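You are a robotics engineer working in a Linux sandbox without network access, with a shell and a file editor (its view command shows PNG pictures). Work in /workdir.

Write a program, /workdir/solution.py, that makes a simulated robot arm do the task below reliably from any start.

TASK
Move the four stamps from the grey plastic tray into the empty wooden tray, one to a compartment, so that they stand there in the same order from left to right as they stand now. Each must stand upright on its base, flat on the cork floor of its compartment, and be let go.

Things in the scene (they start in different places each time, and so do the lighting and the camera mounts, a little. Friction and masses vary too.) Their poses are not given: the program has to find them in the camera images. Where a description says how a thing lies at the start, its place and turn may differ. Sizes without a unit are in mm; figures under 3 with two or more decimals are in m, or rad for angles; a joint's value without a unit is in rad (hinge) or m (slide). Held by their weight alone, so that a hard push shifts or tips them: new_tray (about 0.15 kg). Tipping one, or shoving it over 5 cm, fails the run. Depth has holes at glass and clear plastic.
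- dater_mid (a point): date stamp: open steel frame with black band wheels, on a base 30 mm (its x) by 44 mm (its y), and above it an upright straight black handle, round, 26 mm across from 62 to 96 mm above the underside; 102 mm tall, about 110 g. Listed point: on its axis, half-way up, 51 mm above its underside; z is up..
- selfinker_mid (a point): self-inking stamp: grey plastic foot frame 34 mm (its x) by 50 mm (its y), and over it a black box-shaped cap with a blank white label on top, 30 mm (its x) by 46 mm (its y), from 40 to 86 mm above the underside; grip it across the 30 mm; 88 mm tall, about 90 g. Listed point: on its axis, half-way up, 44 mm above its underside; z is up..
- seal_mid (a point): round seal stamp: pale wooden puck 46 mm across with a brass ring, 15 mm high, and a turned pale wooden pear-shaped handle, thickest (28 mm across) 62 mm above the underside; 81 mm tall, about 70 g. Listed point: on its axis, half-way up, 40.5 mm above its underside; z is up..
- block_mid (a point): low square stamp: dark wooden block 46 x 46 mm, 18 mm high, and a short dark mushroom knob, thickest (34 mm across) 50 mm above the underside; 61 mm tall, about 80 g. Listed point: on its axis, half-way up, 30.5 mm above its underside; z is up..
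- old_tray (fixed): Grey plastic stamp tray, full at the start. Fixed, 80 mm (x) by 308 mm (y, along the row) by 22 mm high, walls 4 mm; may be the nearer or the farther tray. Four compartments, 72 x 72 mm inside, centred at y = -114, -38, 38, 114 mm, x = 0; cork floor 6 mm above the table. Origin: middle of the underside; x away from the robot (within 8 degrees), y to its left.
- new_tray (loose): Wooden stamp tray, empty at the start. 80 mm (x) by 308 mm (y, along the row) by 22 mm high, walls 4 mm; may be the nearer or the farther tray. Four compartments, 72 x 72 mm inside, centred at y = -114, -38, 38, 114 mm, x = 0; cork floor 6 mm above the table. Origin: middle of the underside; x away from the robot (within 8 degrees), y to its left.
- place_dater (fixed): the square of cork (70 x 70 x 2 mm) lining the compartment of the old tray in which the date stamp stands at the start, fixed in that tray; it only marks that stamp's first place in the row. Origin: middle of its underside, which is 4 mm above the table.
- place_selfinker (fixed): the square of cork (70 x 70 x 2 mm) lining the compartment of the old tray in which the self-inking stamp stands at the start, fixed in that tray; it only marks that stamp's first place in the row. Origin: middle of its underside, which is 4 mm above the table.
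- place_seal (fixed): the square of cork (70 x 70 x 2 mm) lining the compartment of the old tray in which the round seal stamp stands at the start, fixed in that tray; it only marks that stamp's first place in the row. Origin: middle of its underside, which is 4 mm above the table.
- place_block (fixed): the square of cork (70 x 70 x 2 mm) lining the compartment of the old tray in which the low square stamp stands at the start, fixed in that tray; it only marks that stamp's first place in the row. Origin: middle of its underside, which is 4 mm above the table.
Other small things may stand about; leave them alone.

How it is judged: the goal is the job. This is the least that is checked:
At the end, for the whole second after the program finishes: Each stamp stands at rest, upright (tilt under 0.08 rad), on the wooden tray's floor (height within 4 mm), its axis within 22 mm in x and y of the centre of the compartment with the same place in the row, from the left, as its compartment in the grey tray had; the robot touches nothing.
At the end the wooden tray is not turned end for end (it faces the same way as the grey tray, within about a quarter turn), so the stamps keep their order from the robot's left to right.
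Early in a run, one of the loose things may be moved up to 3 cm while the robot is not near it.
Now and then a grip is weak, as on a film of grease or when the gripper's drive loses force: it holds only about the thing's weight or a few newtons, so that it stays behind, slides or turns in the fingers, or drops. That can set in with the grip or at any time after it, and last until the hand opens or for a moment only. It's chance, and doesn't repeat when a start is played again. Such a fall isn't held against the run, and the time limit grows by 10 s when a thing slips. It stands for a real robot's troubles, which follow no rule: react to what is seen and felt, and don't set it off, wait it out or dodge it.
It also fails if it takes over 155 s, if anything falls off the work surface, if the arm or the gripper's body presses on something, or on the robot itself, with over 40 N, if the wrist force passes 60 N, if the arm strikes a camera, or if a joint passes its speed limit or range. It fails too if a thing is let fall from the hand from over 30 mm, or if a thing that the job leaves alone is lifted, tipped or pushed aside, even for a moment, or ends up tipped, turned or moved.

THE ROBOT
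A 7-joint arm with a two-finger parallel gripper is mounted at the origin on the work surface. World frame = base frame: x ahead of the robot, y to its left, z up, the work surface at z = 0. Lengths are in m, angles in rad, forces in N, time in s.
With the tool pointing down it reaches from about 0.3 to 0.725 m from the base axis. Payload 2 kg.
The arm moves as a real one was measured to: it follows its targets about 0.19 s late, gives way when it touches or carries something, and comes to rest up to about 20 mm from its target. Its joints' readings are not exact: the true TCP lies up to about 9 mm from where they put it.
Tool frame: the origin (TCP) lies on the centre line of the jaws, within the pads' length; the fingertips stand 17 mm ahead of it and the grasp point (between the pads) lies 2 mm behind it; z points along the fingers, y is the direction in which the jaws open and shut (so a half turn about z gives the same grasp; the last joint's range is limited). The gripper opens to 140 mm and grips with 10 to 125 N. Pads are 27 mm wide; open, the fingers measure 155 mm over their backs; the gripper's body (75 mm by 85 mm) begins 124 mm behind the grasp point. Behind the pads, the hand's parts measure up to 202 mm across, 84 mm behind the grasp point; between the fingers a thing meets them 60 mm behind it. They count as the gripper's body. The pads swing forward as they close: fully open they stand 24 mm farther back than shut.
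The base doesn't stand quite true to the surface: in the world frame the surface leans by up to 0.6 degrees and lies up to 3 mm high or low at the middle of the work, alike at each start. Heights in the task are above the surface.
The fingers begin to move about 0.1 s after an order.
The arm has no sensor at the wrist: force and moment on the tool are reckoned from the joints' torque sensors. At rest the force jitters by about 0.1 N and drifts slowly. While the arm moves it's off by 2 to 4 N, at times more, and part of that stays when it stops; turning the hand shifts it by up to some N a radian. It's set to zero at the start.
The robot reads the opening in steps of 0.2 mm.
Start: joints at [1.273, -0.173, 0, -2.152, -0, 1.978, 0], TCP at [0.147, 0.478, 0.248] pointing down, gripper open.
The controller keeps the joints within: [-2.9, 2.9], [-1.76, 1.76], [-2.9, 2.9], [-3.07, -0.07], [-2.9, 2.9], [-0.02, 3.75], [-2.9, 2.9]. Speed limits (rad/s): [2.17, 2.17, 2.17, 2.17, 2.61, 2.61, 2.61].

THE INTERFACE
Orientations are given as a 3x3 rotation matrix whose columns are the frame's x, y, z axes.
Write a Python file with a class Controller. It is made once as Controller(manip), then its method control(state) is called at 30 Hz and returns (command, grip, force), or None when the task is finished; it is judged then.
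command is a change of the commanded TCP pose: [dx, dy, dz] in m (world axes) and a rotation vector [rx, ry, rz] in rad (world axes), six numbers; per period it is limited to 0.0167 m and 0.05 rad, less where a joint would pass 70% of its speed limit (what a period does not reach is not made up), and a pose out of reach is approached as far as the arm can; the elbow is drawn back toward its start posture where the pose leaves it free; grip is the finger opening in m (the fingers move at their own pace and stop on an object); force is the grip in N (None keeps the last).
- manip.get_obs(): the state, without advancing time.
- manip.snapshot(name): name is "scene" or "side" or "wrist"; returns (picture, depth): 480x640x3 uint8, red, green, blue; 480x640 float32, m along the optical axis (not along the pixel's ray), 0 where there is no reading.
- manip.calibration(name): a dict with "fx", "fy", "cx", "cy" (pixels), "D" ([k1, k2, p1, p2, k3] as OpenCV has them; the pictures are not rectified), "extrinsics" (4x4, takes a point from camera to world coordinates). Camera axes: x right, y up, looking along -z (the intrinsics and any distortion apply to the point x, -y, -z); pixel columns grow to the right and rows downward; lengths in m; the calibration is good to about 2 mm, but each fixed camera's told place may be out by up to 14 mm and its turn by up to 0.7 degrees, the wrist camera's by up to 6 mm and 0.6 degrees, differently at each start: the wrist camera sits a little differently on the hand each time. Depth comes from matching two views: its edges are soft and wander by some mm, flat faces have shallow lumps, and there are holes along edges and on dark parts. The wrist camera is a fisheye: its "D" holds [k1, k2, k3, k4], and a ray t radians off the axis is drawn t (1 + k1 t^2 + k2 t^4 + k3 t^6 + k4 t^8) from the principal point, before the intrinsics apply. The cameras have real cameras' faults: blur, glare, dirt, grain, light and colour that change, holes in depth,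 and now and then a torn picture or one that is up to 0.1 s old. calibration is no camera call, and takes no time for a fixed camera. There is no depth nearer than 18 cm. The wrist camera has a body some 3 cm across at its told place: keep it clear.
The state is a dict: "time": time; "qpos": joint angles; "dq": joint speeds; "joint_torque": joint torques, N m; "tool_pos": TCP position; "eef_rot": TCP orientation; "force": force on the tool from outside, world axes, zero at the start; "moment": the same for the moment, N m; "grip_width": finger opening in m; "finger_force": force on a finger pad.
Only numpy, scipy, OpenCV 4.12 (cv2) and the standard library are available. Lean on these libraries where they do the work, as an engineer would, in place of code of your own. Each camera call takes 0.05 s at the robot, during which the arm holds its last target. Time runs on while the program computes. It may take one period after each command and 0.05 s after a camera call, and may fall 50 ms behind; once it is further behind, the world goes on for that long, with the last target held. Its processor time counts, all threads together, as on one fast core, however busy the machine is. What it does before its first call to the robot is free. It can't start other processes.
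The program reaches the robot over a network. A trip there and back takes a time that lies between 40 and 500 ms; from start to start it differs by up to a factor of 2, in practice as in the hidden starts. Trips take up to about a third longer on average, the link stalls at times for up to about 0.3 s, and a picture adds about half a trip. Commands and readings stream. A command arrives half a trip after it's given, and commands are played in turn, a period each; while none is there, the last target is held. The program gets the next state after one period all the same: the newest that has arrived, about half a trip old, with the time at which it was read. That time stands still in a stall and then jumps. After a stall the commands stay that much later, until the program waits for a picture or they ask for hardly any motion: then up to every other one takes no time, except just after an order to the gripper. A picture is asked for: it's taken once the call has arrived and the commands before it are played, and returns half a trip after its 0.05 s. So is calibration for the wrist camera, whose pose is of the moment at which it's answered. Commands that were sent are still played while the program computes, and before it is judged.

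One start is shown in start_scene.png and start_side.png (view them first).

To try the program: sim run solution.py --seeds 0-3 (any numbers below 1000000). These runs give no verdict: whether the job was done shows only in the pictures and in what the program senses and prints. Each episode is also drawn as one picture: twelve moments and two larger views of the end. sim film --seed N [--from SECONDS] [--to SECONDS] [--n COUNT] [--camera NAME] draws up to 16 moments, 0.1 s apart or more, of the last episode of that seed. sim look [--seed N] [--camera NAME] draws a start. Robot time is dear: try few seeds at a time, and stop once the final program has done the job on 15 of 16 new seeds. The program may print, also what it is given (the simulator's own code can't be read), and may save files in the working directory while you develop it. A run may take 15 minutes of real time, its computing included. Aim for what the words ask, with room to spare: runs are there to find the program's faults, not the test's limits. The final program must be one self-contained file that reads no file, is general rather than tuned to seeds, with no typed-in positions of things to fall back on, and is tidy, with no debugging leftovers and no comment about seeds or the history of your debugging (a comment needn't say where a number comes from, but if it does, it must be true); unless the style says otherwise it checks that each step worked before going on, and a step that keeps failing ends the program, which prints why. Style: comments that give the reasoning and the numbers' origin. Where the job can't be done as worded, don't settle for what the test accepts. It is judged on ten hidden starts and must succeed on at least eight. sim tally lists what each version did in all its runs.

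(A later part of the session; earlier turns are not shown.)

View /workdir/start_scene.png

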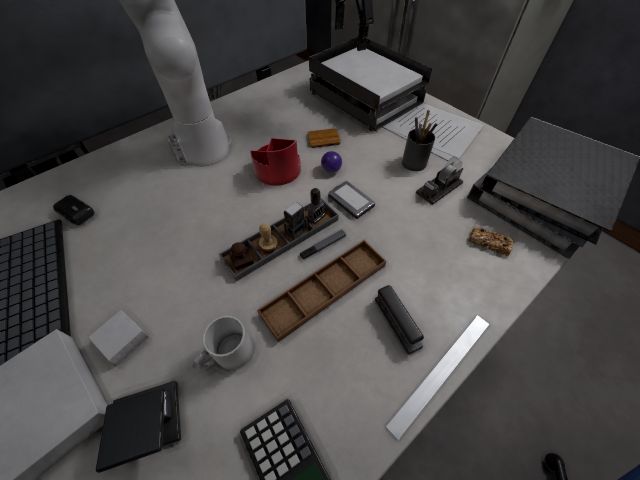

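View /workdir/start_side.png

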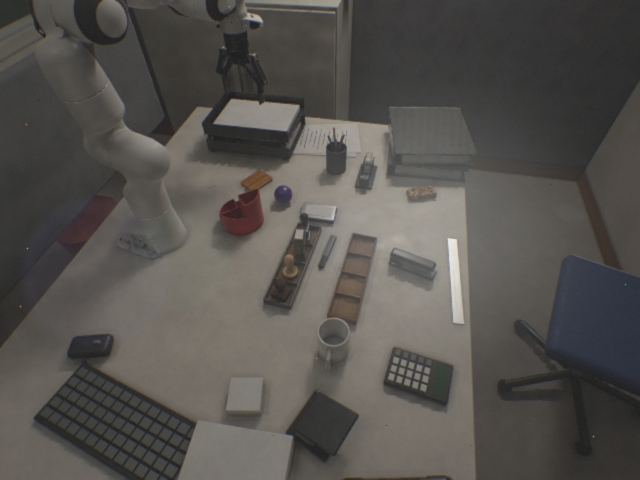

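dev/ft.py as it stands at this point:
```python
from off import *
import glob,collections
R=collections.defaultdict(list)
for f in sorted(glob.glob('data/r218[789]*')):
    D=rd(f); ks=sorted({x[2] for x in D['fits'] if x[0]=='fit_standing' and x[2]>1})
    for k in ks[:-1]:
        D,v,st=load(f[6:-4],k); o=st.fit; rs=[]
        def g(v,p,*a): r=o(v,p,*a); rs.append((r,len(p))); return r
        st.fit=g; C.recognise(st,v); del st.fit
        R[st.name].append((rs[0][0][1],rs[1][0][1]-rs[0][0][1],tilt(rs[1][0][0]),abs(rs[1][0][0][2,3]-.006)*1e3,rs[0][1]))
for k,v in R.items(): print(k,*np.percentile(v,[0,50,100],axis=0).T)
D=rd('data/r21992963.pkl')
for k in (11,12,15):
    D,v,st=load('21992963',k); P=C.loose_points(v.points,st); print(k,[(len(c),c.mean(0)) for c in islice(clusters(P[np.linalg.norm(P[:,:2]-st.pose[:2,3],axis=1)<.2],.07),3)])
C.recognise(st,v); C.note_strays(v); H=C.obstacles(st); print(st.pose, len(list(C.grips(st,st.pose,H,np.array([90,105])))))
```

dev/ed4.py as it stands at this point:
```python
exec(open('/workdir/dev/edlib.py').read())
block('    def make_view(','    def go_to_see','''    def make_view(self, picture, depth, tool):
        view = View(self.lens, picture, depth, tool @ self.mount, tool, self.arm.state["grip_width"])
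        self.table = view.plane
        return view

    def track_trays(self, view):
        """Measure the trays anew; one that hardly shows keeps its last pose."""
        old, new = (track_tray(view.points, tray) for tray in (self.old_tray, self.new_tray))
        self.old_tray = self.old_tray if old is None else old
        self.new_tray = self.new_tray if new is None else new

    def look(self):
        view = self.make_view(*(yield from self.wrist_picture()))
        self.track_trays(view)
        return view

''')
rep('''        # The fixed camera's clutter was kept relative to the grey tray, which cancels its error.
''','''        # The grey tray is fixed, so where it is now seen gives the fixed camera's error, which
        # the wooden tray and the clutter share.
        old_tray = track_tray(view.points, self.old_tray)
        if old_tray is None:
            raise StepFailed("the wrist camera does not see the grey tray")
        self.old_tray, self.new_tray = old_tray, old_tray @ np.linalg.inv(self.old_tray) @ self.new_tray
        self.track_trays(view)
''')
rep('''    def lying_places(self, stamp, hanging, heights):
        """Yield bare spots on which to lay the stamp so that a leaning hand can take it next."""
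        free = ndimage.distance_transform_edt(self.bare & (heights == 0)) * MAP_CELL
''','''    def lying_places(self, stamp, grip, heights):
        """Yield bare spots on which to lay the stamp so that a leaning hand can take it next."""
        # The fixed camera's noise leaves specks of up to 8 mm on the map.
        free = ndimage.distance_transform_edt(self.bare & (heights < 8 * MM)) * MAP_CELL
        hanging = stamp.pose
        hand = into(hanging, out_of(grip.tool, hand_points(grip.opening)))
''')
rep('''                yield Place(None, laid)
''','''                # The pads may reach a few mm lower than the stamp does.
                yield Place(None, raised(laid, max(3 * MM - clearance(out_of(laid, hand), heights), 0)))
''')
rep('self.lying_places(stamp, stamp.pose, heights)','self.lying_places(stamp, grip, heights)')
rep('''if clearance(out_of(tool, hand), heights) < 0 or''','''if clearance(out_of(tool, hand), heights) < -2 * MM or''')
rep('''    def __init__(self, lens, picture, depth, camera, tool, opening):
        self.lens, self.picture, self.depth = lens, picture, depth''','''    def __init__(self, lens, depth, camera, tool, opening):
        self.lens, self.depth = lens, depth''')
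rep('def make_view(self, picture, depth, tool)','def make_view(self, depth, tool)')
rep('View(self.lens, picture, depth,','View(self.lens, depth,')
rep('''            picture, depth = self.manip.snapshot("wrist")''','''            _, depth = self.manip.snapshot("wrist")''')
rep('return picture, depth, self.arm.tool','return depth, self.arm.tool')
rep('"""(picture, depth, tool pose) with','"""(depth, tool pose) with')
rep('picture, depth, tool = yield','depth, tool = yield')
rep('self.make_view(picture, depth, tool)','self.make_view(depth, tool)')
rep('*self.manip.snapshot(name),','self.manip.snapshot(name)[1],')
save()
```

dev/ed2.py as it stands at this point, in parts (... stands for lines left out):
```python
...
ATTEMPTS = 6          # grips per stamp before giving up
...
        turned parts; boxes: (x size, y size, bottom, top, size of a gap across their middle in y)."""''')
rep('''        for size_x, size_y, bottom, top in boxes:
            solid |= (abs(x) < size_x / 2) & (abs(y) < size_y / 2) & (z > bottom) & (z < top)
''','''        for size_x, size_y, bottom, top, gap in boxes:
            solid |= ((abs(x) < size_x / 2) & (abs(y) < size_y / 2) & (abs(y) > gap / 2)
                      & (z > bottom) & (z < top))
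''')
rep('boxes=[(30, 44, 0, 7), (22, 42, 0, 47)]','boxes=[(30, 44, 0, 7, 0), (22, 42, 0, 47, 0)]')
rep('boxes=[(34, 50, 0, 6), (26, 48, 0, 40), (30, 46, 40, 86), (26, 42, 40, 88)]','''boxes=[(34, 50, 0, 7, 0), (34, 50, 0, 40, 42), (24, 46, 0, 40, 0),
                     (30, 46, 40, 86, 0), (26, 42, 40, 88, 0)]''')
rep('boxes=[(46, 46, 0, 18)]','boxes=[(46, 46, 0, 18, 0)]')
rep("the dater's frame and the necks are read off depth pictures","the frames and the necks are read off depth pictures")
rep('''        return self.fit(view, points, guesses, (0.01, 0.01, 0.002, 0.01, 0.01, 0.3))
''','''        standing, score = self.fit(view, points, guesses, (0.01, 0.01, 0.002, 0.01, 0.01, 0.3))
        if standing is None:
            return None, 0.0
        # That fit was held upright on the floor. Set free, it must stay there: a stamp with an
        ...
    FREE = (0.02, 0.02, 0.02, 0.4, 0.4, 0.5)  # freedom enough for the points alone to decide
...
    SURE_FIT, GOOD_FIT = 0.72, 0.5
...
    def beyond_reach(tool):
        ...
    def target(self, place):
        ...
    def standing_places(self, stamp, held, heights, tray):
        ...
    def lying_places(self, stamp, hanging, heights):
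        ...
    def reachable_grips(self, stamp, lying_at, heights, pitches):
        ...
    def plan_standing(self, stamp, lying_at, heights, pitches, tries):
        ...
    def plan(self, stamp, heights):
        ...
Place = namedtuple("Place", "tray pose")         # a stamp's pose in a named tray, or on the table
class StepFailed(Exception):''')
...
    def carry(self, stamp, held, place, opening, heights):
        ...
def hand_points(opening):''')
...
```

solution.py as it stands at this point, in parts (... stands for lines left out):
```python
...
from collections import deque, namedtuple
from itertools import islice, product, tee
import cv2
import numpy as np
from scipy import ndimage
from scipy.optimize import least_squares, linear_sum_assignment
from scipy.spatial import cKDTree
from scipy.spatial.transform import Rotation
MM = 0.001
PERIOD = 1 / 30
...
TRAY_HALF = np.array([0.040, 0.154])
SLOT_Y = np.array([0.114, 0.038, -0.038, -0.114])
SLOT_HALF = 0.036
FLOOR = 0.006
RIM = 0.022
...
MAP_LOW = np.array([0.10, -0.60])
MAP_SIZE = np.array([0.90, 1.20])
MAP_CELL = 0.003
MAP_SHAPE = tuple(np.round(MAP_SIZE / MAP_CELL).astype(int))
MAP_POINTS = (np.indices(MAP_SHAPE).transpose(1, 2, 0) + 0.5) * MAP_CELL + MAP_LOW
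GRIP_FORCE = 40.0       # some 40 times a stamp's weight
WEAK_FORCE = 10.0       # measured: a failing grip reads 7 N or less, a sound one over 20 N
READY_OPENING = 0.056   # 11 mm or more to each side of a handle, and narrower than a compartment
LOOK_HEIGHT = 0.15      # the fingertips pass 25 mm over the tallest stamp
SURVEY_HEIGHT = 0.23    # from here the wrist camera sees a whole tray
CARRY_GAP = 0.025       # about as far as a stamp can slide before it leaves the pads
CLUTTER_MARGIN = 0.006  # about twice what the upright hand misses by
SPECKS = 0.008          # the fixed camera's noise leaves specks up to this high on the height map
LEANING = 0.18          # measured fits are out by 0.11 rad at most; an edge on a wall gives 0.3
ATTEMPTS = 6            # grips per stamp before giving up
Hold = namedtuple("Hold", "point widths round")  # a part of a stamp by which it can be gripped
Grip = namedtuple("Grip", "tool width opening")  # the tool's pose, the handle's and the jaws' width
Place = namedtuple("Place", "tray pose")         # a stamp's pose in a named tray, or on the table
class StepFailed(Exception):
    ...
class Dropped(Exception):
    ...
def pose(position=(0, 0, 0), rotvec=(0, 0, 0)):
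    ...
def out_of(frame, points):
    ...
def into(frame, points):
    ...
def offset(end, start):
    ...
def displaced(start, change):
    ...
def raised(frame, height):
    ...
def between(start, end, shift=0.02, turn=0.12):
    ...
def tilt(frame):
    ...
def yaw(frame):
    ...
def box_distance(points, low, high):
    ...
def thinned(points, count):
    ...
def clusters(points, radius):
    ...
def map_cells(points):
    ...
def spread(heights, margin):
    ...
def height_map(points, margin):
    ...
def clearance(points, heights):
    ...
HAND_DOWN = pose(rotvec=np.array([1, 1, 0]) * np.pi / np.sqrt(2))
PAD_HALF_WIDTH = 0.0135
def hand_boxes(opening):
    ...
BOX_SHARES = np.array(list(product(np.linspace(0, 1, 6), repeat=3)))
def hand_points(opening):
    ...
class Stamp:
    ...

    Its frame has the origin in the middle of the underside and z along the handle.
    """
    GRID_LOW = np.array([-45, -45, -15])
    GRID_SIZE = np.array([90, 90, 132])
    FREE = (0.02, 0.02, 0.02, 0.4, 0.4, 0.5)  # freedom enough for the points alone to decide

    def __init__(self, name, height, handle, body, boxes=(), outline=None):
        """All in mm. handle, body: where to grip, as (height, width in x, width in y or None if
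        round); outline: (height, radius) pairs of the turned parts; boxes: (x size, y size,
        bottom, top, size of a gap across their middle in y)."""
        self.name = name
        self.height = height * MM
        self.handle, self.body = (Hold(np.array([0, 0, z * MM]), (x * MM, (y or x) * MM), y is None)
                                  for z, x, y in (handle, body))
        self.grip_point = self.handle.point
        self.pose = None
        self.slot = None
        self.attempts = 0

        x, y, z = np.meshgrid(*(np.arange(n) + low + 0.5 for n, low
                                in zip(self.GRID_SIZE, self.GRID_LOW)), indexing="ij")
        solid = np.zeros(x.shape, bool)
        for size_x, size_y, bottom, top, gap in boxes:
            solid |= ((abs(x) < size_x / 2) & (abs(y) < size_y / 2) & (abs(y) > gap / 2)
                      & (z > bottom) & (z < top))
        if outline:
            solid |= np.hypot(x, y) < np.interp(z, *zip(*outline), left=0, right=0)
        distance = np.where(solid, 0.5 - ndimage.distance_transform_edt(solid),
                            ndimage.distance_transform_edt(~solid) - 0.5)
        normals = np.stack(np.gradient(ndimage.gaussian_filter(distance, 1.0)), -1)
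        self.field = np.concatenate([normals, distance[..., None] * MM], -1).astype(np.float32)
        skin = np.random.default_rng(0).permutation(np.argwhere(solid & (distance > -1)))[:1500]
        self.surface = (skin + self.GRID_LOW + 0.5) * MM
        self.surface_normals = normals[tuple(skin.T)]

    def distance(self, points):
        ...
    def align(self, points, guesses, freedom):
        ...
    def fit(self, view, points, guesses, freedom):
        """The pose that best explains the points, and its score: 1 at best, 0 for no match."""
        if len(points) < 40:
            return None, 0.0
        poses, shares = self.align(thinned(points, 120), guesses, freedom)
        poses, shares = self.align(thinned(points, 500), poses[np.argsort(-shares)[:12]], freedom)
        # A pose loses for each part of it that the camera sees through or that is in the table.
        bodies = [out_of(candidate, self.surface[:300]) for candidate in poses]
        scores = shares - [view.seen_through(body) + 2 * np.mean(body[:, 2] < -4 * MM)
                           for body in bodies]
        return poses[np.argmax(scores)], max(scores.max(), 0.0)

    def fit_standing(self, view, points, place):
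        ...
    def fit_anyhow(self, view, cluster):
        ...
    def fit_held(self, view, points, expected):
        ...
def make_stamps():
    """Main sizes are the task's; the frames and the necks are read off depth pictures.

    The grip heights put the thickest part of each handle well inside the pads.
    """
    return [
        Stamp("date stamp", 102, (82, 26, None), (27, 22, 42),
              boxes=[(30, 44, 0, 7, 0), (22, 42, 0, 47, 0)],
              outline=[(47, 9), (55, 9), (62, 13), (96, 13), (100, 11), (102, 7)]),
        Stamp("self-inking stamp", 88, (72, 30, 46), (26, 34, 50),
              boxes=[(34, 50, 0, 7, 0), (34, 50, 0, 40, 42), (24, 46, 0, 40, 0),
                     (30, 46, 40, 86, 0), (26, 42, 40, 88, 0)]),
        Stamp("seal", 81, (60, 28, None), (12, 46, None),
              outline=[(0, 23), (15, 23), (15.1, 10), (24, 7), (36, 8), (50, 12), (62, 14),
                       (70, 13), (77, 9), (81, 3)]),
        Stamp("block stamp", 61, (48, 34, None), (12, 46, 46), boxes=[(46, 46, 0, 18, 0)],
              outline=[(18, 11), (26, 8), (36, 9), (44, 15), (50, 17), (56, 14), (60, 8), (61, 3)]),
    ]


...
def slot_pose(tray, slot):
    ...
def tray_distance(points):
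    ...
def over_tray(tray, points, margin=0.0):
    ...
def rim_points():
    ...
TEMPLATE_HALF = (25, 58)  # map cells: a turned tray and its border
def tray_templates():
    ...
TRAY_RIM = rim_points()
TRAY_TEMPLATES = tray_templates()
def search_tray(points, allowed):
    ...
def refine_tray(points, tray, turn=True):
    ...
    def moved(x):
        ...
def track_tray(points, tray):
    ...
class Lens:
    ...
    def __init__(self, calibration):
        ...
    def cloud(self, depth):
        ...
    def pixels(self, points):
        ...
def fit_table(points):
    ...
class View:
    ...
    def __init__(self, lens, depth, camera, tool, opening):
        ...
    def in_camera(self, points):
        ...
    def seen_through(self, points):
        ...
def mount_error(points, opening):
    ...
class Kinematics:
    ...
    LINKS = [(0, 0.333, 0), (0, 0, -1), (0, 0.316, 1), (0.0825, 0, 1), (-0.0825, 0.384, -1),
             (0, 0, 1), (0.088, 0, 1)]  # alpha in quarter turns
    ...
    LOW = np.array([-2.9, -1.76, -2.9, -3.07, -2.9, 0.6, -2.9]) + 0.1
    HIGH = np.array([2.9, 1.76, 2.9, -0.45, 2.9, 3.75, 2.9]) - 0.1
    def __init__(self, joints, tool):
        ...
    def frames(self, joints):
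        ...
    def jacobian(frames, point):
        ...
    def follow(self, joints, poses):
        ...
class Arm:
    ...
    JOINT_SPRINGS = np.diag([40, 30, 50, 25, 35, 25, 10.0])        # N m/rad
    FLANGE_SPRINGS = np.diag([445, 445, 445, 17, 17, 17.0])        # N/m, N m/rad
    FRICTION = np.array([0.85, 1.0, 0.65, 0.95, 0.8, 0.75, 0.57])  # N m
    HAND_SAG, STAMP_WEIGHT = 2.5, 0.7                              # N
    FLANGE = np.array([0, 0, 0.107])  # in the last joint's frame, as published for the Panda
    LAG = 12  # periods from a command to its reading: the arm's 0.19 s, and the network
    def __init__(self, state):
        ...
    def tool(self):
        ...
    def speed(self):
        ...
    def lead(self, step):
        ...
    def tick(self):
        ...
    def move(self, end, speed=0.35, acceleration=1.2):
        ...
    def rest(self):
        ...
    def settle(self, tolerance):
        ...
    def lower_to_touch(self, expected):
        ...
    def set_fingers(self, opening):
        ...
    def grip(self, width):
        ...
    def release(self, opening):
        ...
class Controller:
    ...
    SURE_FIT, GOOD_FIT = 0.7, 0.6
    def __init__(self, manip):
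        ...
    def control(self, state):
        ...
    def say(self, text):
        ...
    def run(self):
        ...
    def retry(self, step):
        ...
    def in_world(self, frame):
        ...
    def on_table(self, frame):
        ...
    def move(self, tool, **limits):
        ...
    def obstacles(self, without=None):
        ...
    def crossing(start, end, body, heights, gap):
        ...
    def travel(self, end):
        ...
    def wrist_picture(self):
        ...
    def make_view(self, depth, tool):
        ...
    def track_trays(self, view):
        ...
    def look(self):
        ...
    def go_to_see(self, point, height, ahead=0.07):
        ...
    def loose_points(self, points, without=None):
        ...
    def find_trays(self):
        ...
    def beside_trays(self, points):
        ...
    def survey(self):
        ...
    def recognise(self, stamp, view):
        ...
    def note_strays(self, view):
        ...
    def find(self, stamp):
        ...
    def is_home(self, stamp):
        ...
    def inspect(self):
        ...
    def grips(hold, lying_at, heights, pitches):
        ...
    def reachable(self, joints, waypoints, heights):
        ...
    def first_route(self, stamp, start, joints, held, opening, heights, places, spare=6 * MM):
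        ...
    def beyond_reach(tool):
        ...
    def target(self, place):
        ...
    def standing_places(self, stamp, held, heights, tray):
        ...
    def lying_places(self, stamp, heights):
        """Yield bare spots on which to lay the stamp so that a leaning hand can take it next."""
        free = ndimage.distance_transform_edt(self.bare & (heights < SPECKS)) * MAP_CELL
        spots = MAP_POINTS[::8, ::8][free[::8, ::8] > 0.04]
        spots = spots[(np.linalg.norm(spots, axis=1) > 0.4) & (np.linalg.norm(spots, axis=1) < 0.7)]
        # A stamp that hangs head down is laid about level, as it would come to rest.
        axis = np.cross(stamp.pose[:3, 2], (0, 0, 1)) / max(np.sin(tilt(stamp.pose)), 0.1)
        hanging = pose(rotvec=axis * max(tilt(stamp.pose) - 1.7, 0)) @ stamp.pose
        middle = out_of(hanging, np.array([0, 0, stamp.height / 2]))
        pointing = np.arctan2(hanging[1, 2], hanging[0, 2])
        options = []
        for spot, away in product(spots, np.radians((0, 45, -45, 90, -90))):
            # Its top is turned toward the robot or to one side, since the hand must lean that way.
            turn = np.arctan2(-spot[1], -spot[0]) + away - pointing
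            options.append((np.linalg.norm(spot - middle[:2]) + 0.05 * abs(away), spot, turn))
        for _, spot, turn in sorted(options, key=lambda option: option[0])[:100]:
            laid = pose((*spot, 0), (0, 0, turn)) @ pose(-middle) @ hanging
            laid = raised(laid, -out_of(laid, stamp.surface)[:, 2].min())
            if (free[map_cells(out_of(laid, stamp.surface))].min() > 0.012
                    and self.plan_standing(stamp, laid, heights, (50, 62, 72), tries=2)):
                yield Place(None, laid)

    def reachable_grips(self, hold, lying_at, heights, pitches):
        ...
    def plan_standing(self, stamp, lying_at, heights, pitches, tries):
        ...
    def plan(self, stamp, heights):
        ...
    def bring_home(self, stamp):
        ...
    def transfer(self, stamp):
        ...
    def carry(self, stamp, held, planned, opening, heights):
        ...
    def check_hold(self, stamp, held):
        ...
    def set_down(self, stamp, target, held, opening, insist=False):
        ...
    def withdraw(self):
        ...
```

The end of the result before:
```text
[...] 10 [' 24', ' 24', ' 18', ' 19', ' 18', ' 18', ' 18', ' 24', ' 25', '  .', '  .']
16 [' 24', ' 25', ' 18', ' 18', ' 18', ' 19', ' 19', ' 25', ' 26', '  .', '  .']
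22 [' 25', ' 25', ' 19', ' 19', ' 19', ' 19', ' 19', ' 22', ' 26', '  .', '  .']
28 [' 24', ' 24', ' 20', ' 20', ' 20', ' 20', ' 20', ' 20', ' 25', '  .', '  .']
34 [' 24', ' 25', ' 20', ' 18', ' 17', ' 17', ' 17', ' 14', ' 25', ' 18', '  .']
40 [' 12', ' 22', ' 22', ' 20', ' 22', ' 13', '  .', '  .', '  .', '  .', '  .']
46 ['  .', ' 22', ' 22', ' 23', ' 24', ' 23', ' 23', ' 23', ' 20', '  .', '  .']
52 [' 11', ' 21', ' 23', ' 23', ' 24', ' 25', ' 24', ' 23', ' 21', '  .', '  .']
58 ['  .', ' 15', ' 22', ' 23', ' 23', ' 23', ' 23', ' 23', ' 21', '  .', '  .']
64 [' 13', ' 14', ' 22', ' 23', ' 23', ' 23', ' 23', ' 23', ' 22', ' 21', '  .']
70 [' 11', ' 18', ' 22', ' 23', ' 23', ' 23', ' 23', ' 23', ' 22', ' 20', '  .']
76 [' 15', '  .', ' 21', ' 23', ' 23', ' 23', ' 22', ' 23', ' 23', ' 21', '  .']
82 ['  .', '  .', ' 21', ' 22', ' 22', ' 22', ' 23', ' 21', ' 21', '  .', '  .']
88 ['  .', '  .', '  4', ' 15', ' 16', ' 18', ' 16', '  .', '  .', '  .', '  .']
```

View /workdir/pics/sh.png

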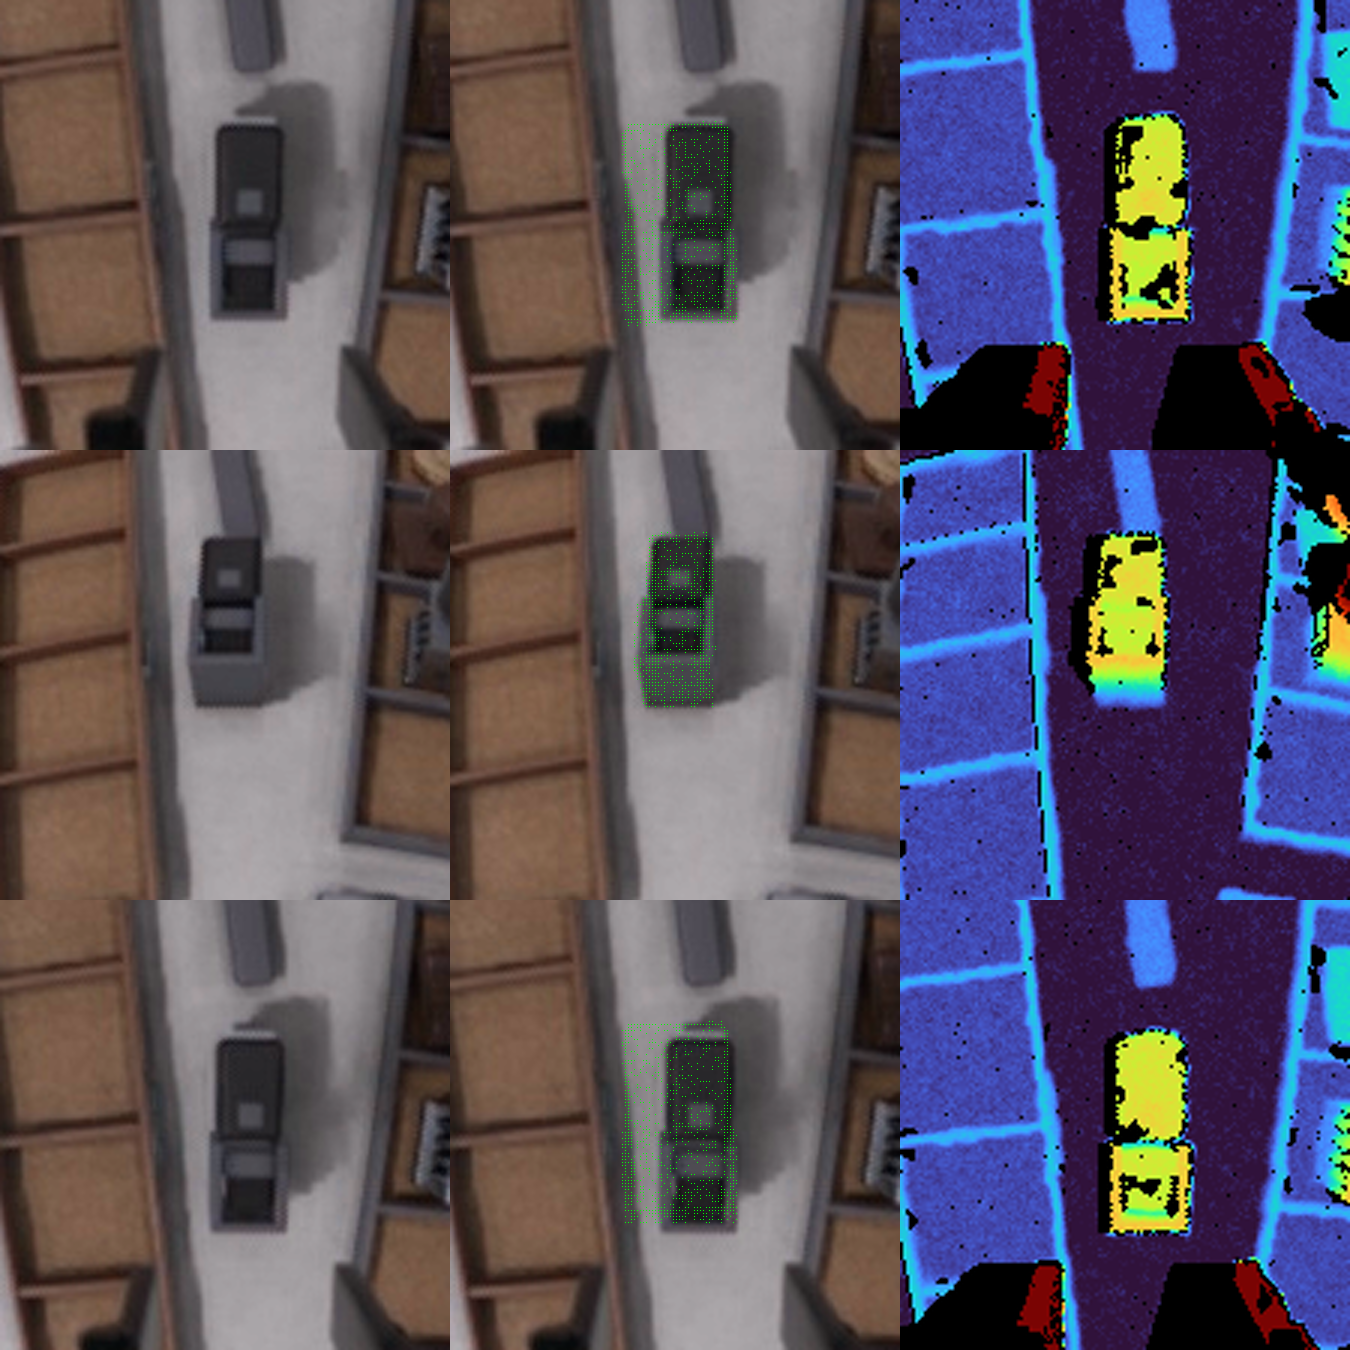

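```bash
cd /workdir; cat > dev/ed8.py <<'E'
exec(open('/workdir/dev/edlib.py').read())
rep('''boxes: (x size, y size,
        bottom, top, size of a gap across their middle in y)."""''','''boxes: (x size, y size,
        bottom, top); posts: the same for a box of which only corner posts, 5 mm thick, stand."""''')
rep('body, boxes=(), outline=None)','body, outline=None, boxes=(), posts=None)')
block('        for size_x, size_y, bottom, top, gap','        if outline:','''        for box in (*boxes, posts) if posts else boxes:
            in_x, in_y = box[0] / 2 - abs(x), box[1] / 2 - abs(y)
            part = (np.minimum(in_x, in_y) > 0) & (z > box[2]) & (z < box[3])
            solid |= part & (np.maximum(in_x, in_y) < 5) if box is posts else part
''')
rep('(30, 44, 0, 7, 0), (22, 42, 0, 47, 0)','(30, 44, 0, 7), (22, 42, 0, 47)')
rep('''boxes=[(34, 50, 0, 7, 0), (34, 50, 0, 40, 42), (24, 46, 0, 40, 0),
                     (30, 46, 40, 86, 0), (26, 42, 40, 88, 0)]''','''boxes=[(34, 50, 0, 7), (24, 38, 0, 40), (30, 46, 40, 86), (24, 38, 40, 88)],
              posts=(34, 50, 0, 40)''')
rep('(46, 46, 0, 18, 0)','(46, 46, 0, 18)')
rep('np.argsort(-shares)[:12]','np.argsort(-shares)[:20]')
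block("        # A stamp that hangs head down",'        middle = out_of(hanging','''        # A toppled stamp is laid as it would come to rest, on its body and its handle.
        hanging = stamp.pose
        if tilt(hanging) > np.pi / 4:
            droop = ((stamp.body.widths[0] - stamp.handle.widths[0]) / 2
                     / (stamp.handle.point - stamp.body.point)[2])
            axis = np.cross(hanging[:3, 2], (0, 0, 1)) / max(np.sin(tilt(hanging)), 0.1)
            hanging = pose(rotvec=axis * (tilt(hanging) - np.pi / 2 - max(droop, 0))) @ hanging
''')
save()
E
python3 dev/ed8.py; cd dev; export OMP_NUM_THREADS=1 OPENBLAS_NUM_THREADS=1; sed -i '/^D=rd(.data\/r21992963/,$d' ft.py; python3 ft.py > ft.txt & for i in 0 1; do python3 bench.py $i > b$i.txt 2>&1 & done; python3 off.py 22093323:5 22093323:11 22093323:9 21905634:5 22023657:17 22032775:11 22070424:14; wait; cat ft.txt; tail -qn1 b[01].txt
```

```text
True self-inking stamp [0.6  0.17 0.03] [ 0.05 -1.   -0.04] ('new_tray', 'lean 58 pitch 35 yaw 3 z 29', 0.056, array([0.68, 0.24, 0.01]), 0.0)
   flipped 0.5375251363843824 0.777304676935174
True self-inking stamp [0.61 0.17 0.03] [-0.04 -1.   -0.04] ('None', 'lean 1 pitch 92 yaw -2 z 25', 0.056, array([ 0.65, -0.1 ,  0.03]), 0.1)
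   flipped 0.5314686358837495 0.756987319275637
True self-inking stamp [0.61 0.17 0.03] [-0.01 -1.   -0.04] ('None', 'lean 0 pitch 92 yaw -1 z 25', 0.056, array([ 0.65, -0.1 ,  0.03]), 0.2)
   flipped 0.5745178554995493 0.8423090691225986
True self-inking stamp [ 0.57 -0.19  0.02] [-1.    0.06 -0.02] ('None', 'lean 1 pitch 91 yaw -94 z 19', 0.072, array([ 0.62, -0.31,  0.02]), 0.8)
   flipped 0.6417030107825799 0.8543085286369869
True self-inking stamp [0.58 0.04 0.05] [ 0.93 -0.11 -0.35] ('None', 'lean 1 pitch 110 yaw -96 z 42', 0.076, array([0.4 , 0.21, 0.02]), 1.1)
   flipped 0.6245649696737811 0.8187508219660374
True self-inking stamp [0.58 0.02 0.02] [-0.92 -0.22  0.33] ('new_tray', 'lean 9 pitch 62 yaw -77 z 43', 0.072, array([0.47, 0.06, 0.01]), 0.1)
   flipped 0.5798280238330253 0.7556548105079519
True self-inking stamp [ 0.67 -0.28  0.02] [-0.93  0.37 -0.03] ('new_tray', 'lean 20 pitch 72 yaw -112 z 23', 0.072, array([0.47, 0.05, 0.01]), 0.0)
   flipped 0.6620762572306114 0.839382428615334
self-inking stamp [0.86 0.88 0.89] [-0.    0.    0.01] [0.01 0.08 0.1 ] [0.04 0.3  0.6 ] [1028.  1072.5 1122. ]
seal [0.87 0.89 0.92] [-0.  0.  0.] [0.   0.01 0.03] [0.   0.27 0.87] [698.  725.5 792. ]
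block stamp [0.88 0.89 0.9 ] [-0.  0.  0.] [0.   0.01 0.02] [0.03 0.22 0.64] [ 868. 1024. 1092.]
date stamp [0.83 0.85 0.88] [-0.    0.    0.01] [0.01 0.03 0.09] [0.17 0.44 0.79] [514. 587. 628.]
Counter({'None': 24, 'new_tray': 14, 'FAIL': 1, 'old_tray': 1}) [0.3 0.8 2. ]
Counter({'new_tray': 21, 'old_tray': 8, 'None': 8, 'FAIL': 3}) [0.1  0.99 9.4 ]
```

```bash
cd /workdir && python3 -m py_compile solution.py; awk 'length>100' solution.py; wc -l solution.py; cat solution.py | sed -n 1,520p
```

```bash
cd /workdir && sed -n 521,950p solution.py
```

```bash
cd /workdir && sed -n '951,$p' solution.py
```

```text
1340 solution.py
"""Move four stamps from the grey tray to the wooden one, keeping their order.

The fixed cameras only find the trays and the clutter roughly. Everything that needs millimetres
is measured with the wrist camera just before it is used, after that camera has been calibrated
against the fingers, so the errors of its mount and of the joint readings largely cancel.

Each stamp goes through the same steps: find it, plan a grip and a way to stand it up, grip, see
how it hangs in the hand, carry it, see hand and tray again, lower it by feel, let go, and see
where it stands. A stamp that slips out is simply found again, standing or lying, and goes
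through the same steps.

Poses are 4x4 matrices. Outside the class Arm they are in "table coordinates": the world's x and
y, and the height above the table as the last wrist picture showed it. Units are m, rad, N and s,
except in the shape tables, which are in mm.
"""
from collections import deque, namedtuple
from itertools import islice, product, tee

import cv2
import numpy as np
from scipy import ndimage
from scipy.optimize import least_squares, linear_sum_assignment
from scipy.spatial import cKDTree
from scipy.spatial.transform import Rotation

MM = 0.001
PERIOD = 1 / 30

# The trays, from the task. Compartments are listed from the robot's left to its right.
TRAY_HALF = np.array([0.040, 0.154])
SLOT_Y = np.array([0.114, 0.038, -0.038, -0.114])
SLOT_HALF = 0.036
FLOOR = 0.006
RIM = 0.022

# The ground that is mapped: the arm's reach, and room for the hand to lean out beyond it.
MAP_LOW = np.array([0.10, -0.60])
MAP_SIZE = np.array([0.90, 1.20])
MAP_CELL = 0.003
MAP_SHAPE = tuple(np.round(MAP_SIZE / MAP_CELL).astype(int))
MAP_POINTS = (np.indices(MAP_SHAPE).transpose(1, 2, 0) + 0.5) * MAP_CELL + MAP_LOW

GRIP_FORCE = 40.0       # some 40 times a stamp's weight
WEAK_FORCE = 10.0       # measured: a failing grip reads 7 N or less, a sound one over 20 N
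READY_OPENING = 0.056   # 11 mm or more to each side of a handle, and narrower than a compartment
LOOK_HEIGHT = 0.15      # the fingertips pass 25 mm over the tallest stamp
SURVEY_HEIGHT = 0.23    # from here the wrist camera sees a whole tray
CARRY_GAP = 0.025       # about as far as a stamp can slide before it leaves the pads
CLUTTER_MARGIN = 0.006  # about twice what the upright hand misses by
SPECKS = 0.008          # the fixed camera's noise leaves specks up to this high on the height map
LEANING = 0.18          # measured fits are out by 0.11 rad at most; an edge on a wall gives 0.3
ATTEMPTS = 6            # grips per stamp before giving up

Hold = namedtuple("Hold", "point widths round")  # a part of a stamp by which it can be gripped
Grip = namedtuple("Grip", "tool width opening")  # the tool's pose, the handle's and the jaws' width
Place = namedtuple("Place", "tray pose")         # a stamp's pose in a named tray, or on the table


class StepFailed(Exception):
    """A step did not work; looking again and retrying may help."""


class Dropped(Exception):
    """The fingers no longer hold the stamp, so whatever was under way has lost its point."""


# ---------------------------------------------------------------------------------- geometry

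def pose(position=(0, 0, 0), rotvec=(0, 0, 0)):
    matrix = np.eye(4)
    matrix[:3, :3] = Rotation.from_rotvec(rotvec).as_matrix()
    matrix[:3, 3] = position
    return matrix


def out_of(frame, points):
    return points @ frame[:3, :3].T + frame[:3, 3]


def into(frame, points):
    return (points - frame[:3, 3]) @ frame[:3, :3]


def offset(end, start):
    """The shift and the rotation vector, in world axes, that take start to end."""
    turn = Rotation.from_matrix(end[:3, :3] @ start[:3, :3].T).as_rotvec()
    return np.r_[end[:3, 3] - start[:3, 3], turn]


def displaced(start, change):
    end = pose(start[:3, 3] + change[:3], change[3:])
    end[:3, :3] = end[:3, :3] @ start[:3, :3]
    return end


def raised(frame, height):
    return pose((0, 0, height)) @ frame


def between(start, end, shift=0.02, turn=0.12):
    """Poses along the straight move from start to end, at most shift and turn apart."""
    change = offset(end, start)
    count = 1 + int(max(np.linalg.norm(change[:3]) / shift, np.linalg.norm(change[3:]) / turn))
    return [displaced(start, change * share) for share in np.linspace(0, 1, count + 1)]


def tilt(frame):
    """The angle between a frame's z axis and straight up."""
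    return np.arccos(np.clip(frame[2, 2], -1, 1))


def yaw(frame):
    return np.arctan2(frame[1, 0], frame[0, 0])


def box_distance(points, low, high):
    """Signed distance to a box, negative inside."""
    beyond = np.maximum(np.asarray(low) - points, points - np.asarray(high))
    return np.linalg.norm(np.maximum(beyond, 0), axis=-1) + np.minimum(beyond.max(-1), 0)


def thinned(points, count):
    return points[np.linspace(0, len(points) - 1, min(count, len(points))).astype(int)]


def clusters(points, radius):
    """Yield balls of the points, the thickest first, while they are big enough to be a stamp.

    Seen from the look height a stamp gives 500 points or more; a few stray ones fit anything.
    """
    while len(points) >= 250:
        sample = thinned(points, 600)
        neighbours = cKDTree(sample).query_ball_point(sample, 0.03, return_length=True)
        centre = sample[np.argmax(neighbours)]
        for _ in range(3):
            inside = np.linalg.norm(points - centre, axis=1) < radius
            centre = points[inside].mean(0)
        if inside.sum() < 250:
            return
        yield points[inside]
        points = points[~inside]


def map_cells(points):
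    cells = ((points[..., :2] - MAP_LOW) / MAP_CELL).astype(int)
    cells = np.clip(cells, 0, np.array(MAP_SHAPE) - 1)
    return cells[..., 0], cells[..., 1]


def spread(heights, margin):
    """Widen everything on a height map by a margin for errors of measurement."""
    size = 2 * round(margin / MAP_CELL) + 1
    return cv2.dilate(heights, cv2.getStructuringElement(cv2.MORPH_ELLIPSE, (size, size)))


def height_map(points, margin):
    heights = np.zeros(MAP_SHAPE, np.float32)
    np.maximum.at(heights, map_cells(points), points[:, 2].astype(np.float32))
    return spread(heights, margin)


def clearance(points, heights):
    """How far the points could sink before one meets the height map; negative if one is in it."""
    return np.min(points[..., 2] - heights[map_cells(points)])


# ---------------------------------------------------------------------------------- the hand

# The hand pointing down with its jaws along the world's x, that is across the row of stamps.
HAND_DOWN = pose(rotvec=np.array([1, 1, 0]) * np.pi / np.sqrt(2))
PAD_HALF_WIDTH = 0.0135


def hand_boxes(opening):
    """Boxes (low corner, high corner) around the hand, in the tool frame.

    Pads, knuckles and body follow the task's figures and the camera its told place; the finger
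    links and the arm's last link are estimates from the pictures.
    """
    half = opening / 2 / MM
    knuckles = min(half + 50, 101)
    boxes = [((-20, -knuckles, -140), (20, knuckles, -58)),
             ((-40, -45, -230), (40, 45, -124)),
             ((-108, -14, -231), (-40, 36, -181)),
             ((-55, -55, -390), (55, 55, -230))]
    for reach, thickness, back, front in ((13.5, 8, -22, 16), (18, 24, -58, -22)):
        boxes.append(((-reach, half, back), (reach, half + thickness, front)))
        boxes.append(((-reach, -half - thickness, back), (reach, -half, front)))
    return np.array(boxes) * MM


BOX_SHARES = np.array(list(product(np.linspace(0, 1, 6), repeat=3)))


def hand_points(opening):
    """Points that fill the hand's boxes, densest in the small ones, which go nearest to things."""
    return np.vstack([low + BOX_SHARES * (high - low) for low, high in hand_boxes(opening)])


# ---------------------------------------------------------------------------------- the stamps

class Stamp:
    """A stamp's shape, as a table of signed distances, and what is believed about it.

    Its frame has the origin in the middle of the underside and z along the handle.
    """
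    GRID_LOW = np.array([-45, -45, -15])
    GRID_SIZE = np.array([90, 90, 132])
    FREE = (0.02, 0.02, 0.02, 0.4, 0.4, 0.5)  # freedom enough for the points alone to decide

    def __init__(self, name, height, handle, body, outline=None, boxes=(), posts=None):
        """All in mm. handle, body: where to grip, as (height, width in x, width in y or None if
        round); outline: (height, radius) pairs of the turned parts; boxes: (x size, y size,
        bottom, top); posts: the same for a box of which only corner posts, 5 mm thick, stand."""
        self.name = name
        self.height = height * MM
        self.handle, self.body = (Hold(np.array([0, 0, z * MM]), (x * MM, (y or x) * MM), y is None)
                                  for z, x, y in (handle, body))
        self.grip_point = self.handle.point
        self.pose = None
        self.slot = None
        self.attempts = 0

        x, y, z = np.meshgrid(*(np.arange(n) + low + 0.5 for n, low
                                in zip(self.GRID_SIZE, self.GRID_LOW)), indexing="ij")
        solid = np.zeros(x.shape, bool)
        for box in (*boxes, posts) if posts else boxes:
            in_x, in_y = box[0] / 2 - abs(x), box[1] / 2 - abs(y)
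            part = (np.minimum(in_x, in_y) > 0) & (z > box[2]) & (z < box[3])
            solid |= part & (np.maximum(in_x, in_y) < 5) if box is posts else part
        if outline:
            solid |= np.hypot(x, y) < np.interp(z, *zip(*outline), left=0, right=0)
        distance = np.where(solid, 0.5 - ndimage.distance_transform_edt(solid),
                            ndimage.distance_transform_edt(~solid) - 0.5)
        normals = np.stack(np.gradient(ndimage.gaussian_filter(distance, 1.0)), -1)
        self.field = np.concatenate([normals, distance[..., None] * MM], -1).astype(np.float32)
        skin = np.random.default_rng(0).permutation(np.argwhere(solid & (distance > -1)))[:1500]
        self.surface = (skin + self.GRID_LOW + 0.5) * MM
        self.surface_normals = normals[tuple(skin.T)]

    def distance(self, points):
        """Signed distances to the surface, and its normals, for points in the stamp's frame."""
        index = np.clip((points / MM - self.GRID_LOW).astype(int), 0, self.GRID_SIZE - 1)
        entry = self.field[index[..., 0], index[..., 1], index[..., 2]]
        rest = points - (index + self.GRID_LOW + 0.5) * MM
        return entry[..., 3] + (entry[..., :3] * rest).sum(-1), entry[..., :3]

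    def align(self, points, guesses, freedom):
        """Pull many guessed poses onto the points at once (Gauss-Newton, outliers weighted down).

        freedom: how far a guess may be out, in shift and in turn about the grip point, along the
        stamp's axes. It holds still whatever the points leave open, such as the seal's turn.
        Returns the poses and, for each, the share of the points that lie on it.
        """
        poses = np.array(guesses)
        moved = np.zeros((len(poses), 6))
        stiffness = 1 / np.square(freedom)
        # Neighbouring readings err together, so the cloud counts as only 60 points good to 1 mm.
        trust = 60 / len(points) / MM ** 2
        for scale in np.geomspace(8 * MM, 1.5 * MM, 14):
            local = (points - poses[:, None, :3, 3]) @ poses[:, :3, :3]
            distance, normals = self.distance(local)
            slopes = np.concatenate([normals, np.cross(local - self.grip_point, normals)], -1)
            weights = trust / (1 + (distance / scale) ** 2) ** 2
            weighted = (slopes * weights[..., None]).transpose(0, 2, 1)
            step = np.linalg.solve(weighted @ slopes + np.diag(stiffness), weighted
                                   @ distance[..., None] - (stiffness * moved)[..., None])[..., 0]
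            moved += step
            update = np.tile(np.eye(4), (len(poses), 1, 1))
            update[:, :3, :3] = Rotation.from_rotvec(step[:, 3:]).as_matrix()
            update[:, :3, 3] = step[:, :3] + self.grip_point - update[:, :3, :3] @ self.grip_point
            poses = poses @ update
        return poses, np.exp(-0.5 * (distance / (2 * MM)) ** 2).mean(1)

    def fit(self, view, points, guesses, freedom):
        """The pose that best explains the points, and its score: 1 at best, 0 for no match."""
        if len(points) < 40:
            return None, 0.0
        poses, shares = self.align(thinned(points, 120), guesses, freedom)
        poses, shares = self.align(thinned(points, 500), poses[np.argsort(-shares)[:20]], freedom)
        # A pose loses for each part of it that the camera sees through or that is in the table.
        bodies = [out_of(candidate, self.surface[:300]) for candidate in poses]
        scores = shares - [view.seen_through(body) + 2 * np.mean(body[:, 2] < -4 * MM)
                           for body in bodies]
        return poses[np.argmax(scores)], max(scores.max(), 0.0)

    def fit_standing(self, view, points, place):
        """Fit the stamp as standing within a compartment's width of the pose place."""
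        points = points[np.abs(into(place, points)[:, :2]).max(1) < SLOT_HALF + 4 * MM]
        if len(points) == 0:
            return None, 0.0
        head = points[points[:, 2] > np.percentile(points[:, 2], 97) - 0.012]
        guesses = [pose((*np.median(head[:, :2], 0), place[2, 3]), (0, 0, yaw(place) + turn))
                   for turn in np.radians(np.arange(-90, 90, 22.5))]
        standing, score = self.fit(view, points, guesses, (0.01, 0.01, 0.002, 0.01, 0.01, 0.3))
        if standing is None:
            return None, 0.0
        # That fit was held upright on the floor. Set free, it must stay there.
        free, free_score = self.fit(view, points, [standing], self.FREE)
        if tilt(free) > LEANING or abs(free[2, 3] - place[2, 3]) > 5 * MM:
            return free, free_score
        return standing, score

    def fit_anyhow(self, view, cluster):
        """Fit the stamp in any attitude to a cluster of points."""
        centre = cluster.mean(0)
        sight = view.camera[:3, 3] - centre
        guesses = []
        for angles in product(range(0, 360, 30), (15, 45, 75, 100), range(0, 180, 45)):
            guess = pose(rotvec=Rotation.from_euler("ZYZ", angles, degrees=True).as_rotvec())
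            # Put the middle of the faces that the camera would see onto the middle of the cluster.
            facing = np.maximum(self.surface_normals @ guess[:3, :3].T @ sight, 0)
            guess[:3, 3] = centre - guess[:3, :3] @ np.average(self.surface, 0, facing)
            guesses.append(guess)
        return self.fit(view, cluster, guesses, self.FREE)

    def fit_held(self, view, points, expected):
        """Fit the stamp in the hand, where it can slide down and swing about the jaws' axis."""
        pivot = out_of(expected, self.grip_point)
        points = points[(abs(into(view.tool, points)[:, 1]) < 0.036)
                        & (np.linalg.norm(points - pivot, axis=1) < self.height)]
        guesses = [pose(pivot - (0, 0, slide), swing * view.tool[:3, 1]) @ pose(-pivot) @ expected
                   for slide in (0, 0.01, 0.02) for swing in np.radians(np.arange(-90, 91, 15))]
        return self.fit(view, points, guesses, (0.004, 0.004, 0.006, 0.08, 0.08, 0.1))


def make_stamps():
    """Main sizes are the task's; the frames and the necks are read off depth pictures.

    The grip heights put the thickest part of each handle well inside the pads.
    """
    return [
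        Stamp("date stamp", 102, (82, 26, None), (27, 22, 42),
              boxes=[(30, 44, 0, 7), (22, 42, 0, 47)],
              outline=[(47, 9), (55, 9), (62, 13), (96, 13), (100, 11), (102, 7)]),
        Stamp("self-inking stamp", 88, (72, 30, 46), (26, 34, 50),
              boxes=[(34, 50, 0, 7), (24, 38, 0, 40), (30, 46, 40, 86), (24, 38, 40, 88)],
              posts=(34, 50, 0, 40)),
        Stamp("seal", 81, (60, 28, None), (12, 46, None),
              outline=[(0, 23), (15, 23), (15.1, 10), (24, 7), (36, 8), (50, 12), (62, 14),
                       (70, 13), (77, 9), (81, 3)]),
        Stamp("block stamp", 61, (48, 34, None), (12, 46, 46), boxes=[(46, 46, 0, 18)],
              outline=[(18, 11), (26, 8), (36, 9), (44, 15), (50, 17), (56, 14), (60, 8), (61, 3)]),
    ]


# ---------------------------------------------------------------------------------- the trays

def slot_pose(tray, slot):
    """The pose of a stamp that stands square in the middle of a compartment."""
    return tray @ pose((0, SLOT_Y[slot], FLOOR))


def tray_distance(points):
    """Signed distance to the tray for points in its frame: a box less the nearest compartment."""
    within = points.copy()
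    within[:, 1] -= SLOT_Y[np.argmin(abs(points[:, 1:2] - SLOT_Y), axis=1)]
    hollow = box_distance(within, (-SLOT_HALF, -SLOT_HALF, FLOOR), (SLOT_HALF, SLOT_HALF, 1))
    return np.maximum(box_distance(points, (*-TRAY_HALF, -RIM), (*TRAY_HALF, RIM)), -hollow)


def over_tray(tray, points, margin=0.0):
    return (abs(into(tray, points)[:, :2]) < TRAY_HALF + margin).all(1)


def rim_points():
    grid = np.mgrid[-0.039:0.04:0.002, -0.153:0.154:0.002].reshape(2, -1).T
    points = np.c_[grid, np.full(len(grid), RIM)]
    return points[tray_distance(points) < 0.1 * MM]


TEMPLATE_HALF = (25, 58)  # map cells: a turned tray and its border


def tray_templates():
    """For each turn that is searched, weights for the map's table, floor and wall cells."""
    rows, columns = TEMPLATE_HALF
    cells = np.mgrid[-rows:rows + 1, -columns:columns + 1].transpose(1, 2, 0)
    grid = np.c_[cells.reshape(-1, 2) * MAP_CELL, np.full(cells[..., 0].size, (FLOOR + RIM) / 2)]
    templates = {}
    for turn in np.radians(np.arange(-14, 15, 2)):  # the task's 8 degrees, and room for a shove
        local = into(pose(rotvec=(0, 0, turn)), grid)
        distance = tray_distance(local)
        inside = (abs(local[:, :2]) < TRAY_HALF).all(1)
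        masks = (distance < MM, inside & (distance > 3 * MM),
                 ~inside & (distance > 3 * MM) & (distance < 12 * MM))
        wall, floor, border = (m.reshape(cells.shape[:2]) / m.sum() for m in masks)
        templates[turn] = (border / 2 - wall - floor, floor - wall / 2 - border,
                           wall - floor / 2 - border / 2)
    return templates


TRAY_RIM = rim_points()
TRAY_TEMPLATES = tray_templates()


def search_tray(points, allowed):
    """The best match for a tray whose centre is in an allowed map cell: (pose, score).

    Measured: a whole tray scores 0.45 to 2, one compartment about 0.35, other things up to 0.2.
    """
    window = tuple(slice(max(index.min() - half, 0), index.max() + half + 1)
                   for index, half in zip(np.nonzero(allowed), TEMPLATE_HALF))
    cells = np.ravel_multi_index(map_cells(points), MAP_SHAPE)
    total = np.maximum(np.bincount(cells, minlength=allowed.size), 1)
    layer = np.digitize(points[:, 2], (FLOOR / 2, FLOOR + 4 * MM, RIM + 4 * MM))
    shares = [(np.bincount(cells, layer == k, allowed.size) / total)
              .reshape(MAP_SHAPE)[window].astype(np.float32) for k in range(3)]
    best, best_score = None, -np.inf
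    for turn, weights in TRAY_TEMPLATES.items():
        scores = sum(cv2.filter2D(share, -1, weight, borderType=cv2.BORDER_CONSTANT)
                     for share, weight in zip(shares, weights))
        _, score, _, (column, row) = cv2.minMaxLoc(scores, allowed[window].astype(np.uint8))
        if score > best_score:
            cell = np.array([row + window[0].start, column + window[1].start])
            best, best_score = pose((*MAP_LOW + (cell + 0.5) * MAP_CELL, 0), (0, 0, turn)), score
    return best, best_score


def refine_tray(points, tray, turn=True):
    """Fit the tray's walls to the points near them, by shifting it and, if allowed, turning it."""
    def moved(x):
        return tray @ pose((x[0], x[1], 0), (0, 0, x[2] * turn))

    points = points[(points[:, 2] > FLOOR + 6 * MM) & (points[:, 2] < RIM + 4 * MM)]
    for gate in (8 * MM, 4 * MM):
        near = thinned(points[abs(tray_distance(into(tray, points))) < gate], 800)
        if len(near) < 100:
            break
        # The last two residuals hold it gently in a direction in which no wall shows.
        tray = moved(least_squares(lambda x: np.r_[tray_distance(into(moved(x), near)), x[:2]],
                                   np.zeros(3), loss="cauchy", f_scale=MM, x_scale=(MM, MM, 0.01),
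                                   ftol=1e-4, gtol=None).x)
    return tray


def track_tray(points, tray):
    """The tray's pose in a new picture, or None if too little of it shows.

    The search covers the 3 cm by which it may have been moved, but less than half the pitch of
    the compartments, so it cannot mistake one for the next.
    """
    points = points[over_tray(tray, points, 0.06)]
    found, score = search_tray(points, np.linalg.norm(MAP_POINTS - tray[:2, 3], axis=2) < 0.037)
    return refine_tray(points, found) if score > 0.3 else None


# ---------------------------------------------------------------------------------- the cameras

class Lens:
    """A camera's intrinsics, with each pixel's ray scaled to a depth of 1."""

    def __init__(self, calibration):
        c = calibration
        self.matrix = np.array([[c["fx"], 0, c["cx"]], [0, c["fy"], c["cy"]], [0, 0, 1.0]])
        self.distortion = np.array(c["D"], float)
        self.model = cv2.fisheye if len(self.distortion) == 4 else cv2
        pixels = np.indices((480, 640), float)[::-1].reshape(2, -1).T.copy()
        flat = self.model.undistortPoints(pixels[:, None], self.matrix, self.distortion)[:, 0]
        self.rays = np.c_[flat[:, 0], -flat[:, 1], -np.ones(len(flat))].reshape(480, 640, 3)

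    def cloud(self, depth):
        return self.rays[depth > 0] * depth[depth > 0, None]

    def pixels(self, points):
        """Rows and columns at which points in the camera's frame are drawn."""
        drawn, _ = self.model.projectPoints((points * (1, -1, -1))[None], np.zeros(3), np.zeros(3),
                                            self.matrix, self.distortion)
        columns, rows = np.clip(np.round(drawn.reshape(-1, 2)), 0, (639, 479)).astype(int).T
        return rows, columns


def fit_table(points):
    """The table's plane as z = plane . (x, y, 1), by RANSAC.

    Glare can wipe out much of the table's depth and leave the trays' floors as the best-filled
    plane, so points below a candidate count against it.
    """
    reach = np.hypot(points[:, 0], points[:, 1])
    points = thinned(points[(abs(points[:, 2]) < 0.045) & (reach > 0.3) & (reach < 0.75)
                            & (abs(points[:, 1]) < 0.35)], 3000)
    if len(points) < 500:
        raise StepFailed("the picture shows no table")
    ground = np.c_[points[:, :2], np.ones(len(points))]
    triples = np.random.default_rng(0).integers(len(points), size=(120, 3))
    planes = (np.linalg.pinv(ground[triples]) @ points[triples, 2:])[..., 0]
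    above = points[:, 2] - planes @ ground.T
    plane = planes[np.argmax((abs(above) < 2 * MM).sum(1) - 2 * (above < -4 * MM).sum(1))]
    for _ in range(3):
        on_it = abs(points[:, 2] - ground @ plane) < 2.5 * MM
        plane = np.linalg.lstsq(ground[on_it], points[on_it, 2], rcond=None)[0]
    return plane


class View:
    """One depth picture as points in table coordinates, without those on the hand."""

    def __init__(self, lens, depth, camera, tool, opening):
        self.lens, self.depth = lens, depth
        points = out_of(camera, lens.cloud(depth))
        self.plane = fit_table(points)
        self.level = np.eye(4)  # shears world coordinates into table coordinates
        self.level[2] -= (self.plane[0], self.plane[1], 0, self.plane[2])
        self.camera = camera
        self.tool = raised(tool, -self.plane @ (*tool[:2, 3], 1))
        points = out_of(self.level, points)

        # Above 0.21 m and around the base there is only the arm.
        keep = ((abs(points[:, :2] - MAP_LOW - MAP_SIZE / 2) < MAP_SIZE / 2).all(1)
                & (points[:, 2] > -0.01) & (points[:, 2] < 0.21)
                & (np.hypot(points[:, 0], points[:, 1]) > 0.2))
        close = np.flatnonzero(keep & (np.linalg.norm(points - self.tool[:3, 3], axis=1) < 0.12))
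        local = into(self.tool, points[close])
        for low, high in hand_boxes(opening):
            keep[close[((local > low - 3 * MM) & (local < high + 3 * MM)).all(1)]] = False
        self.points = points[keep]

        # Soft edges string false points along the rays behind tall things; the depth jumps there.
        jump = cv2.morphologyEx(depth, cv2.MORPH_GRADIENT, np.ones((3, 3)))
        self.sure_points = points[keep & (jump < 0.025 * depth)[depth > 0]]
```

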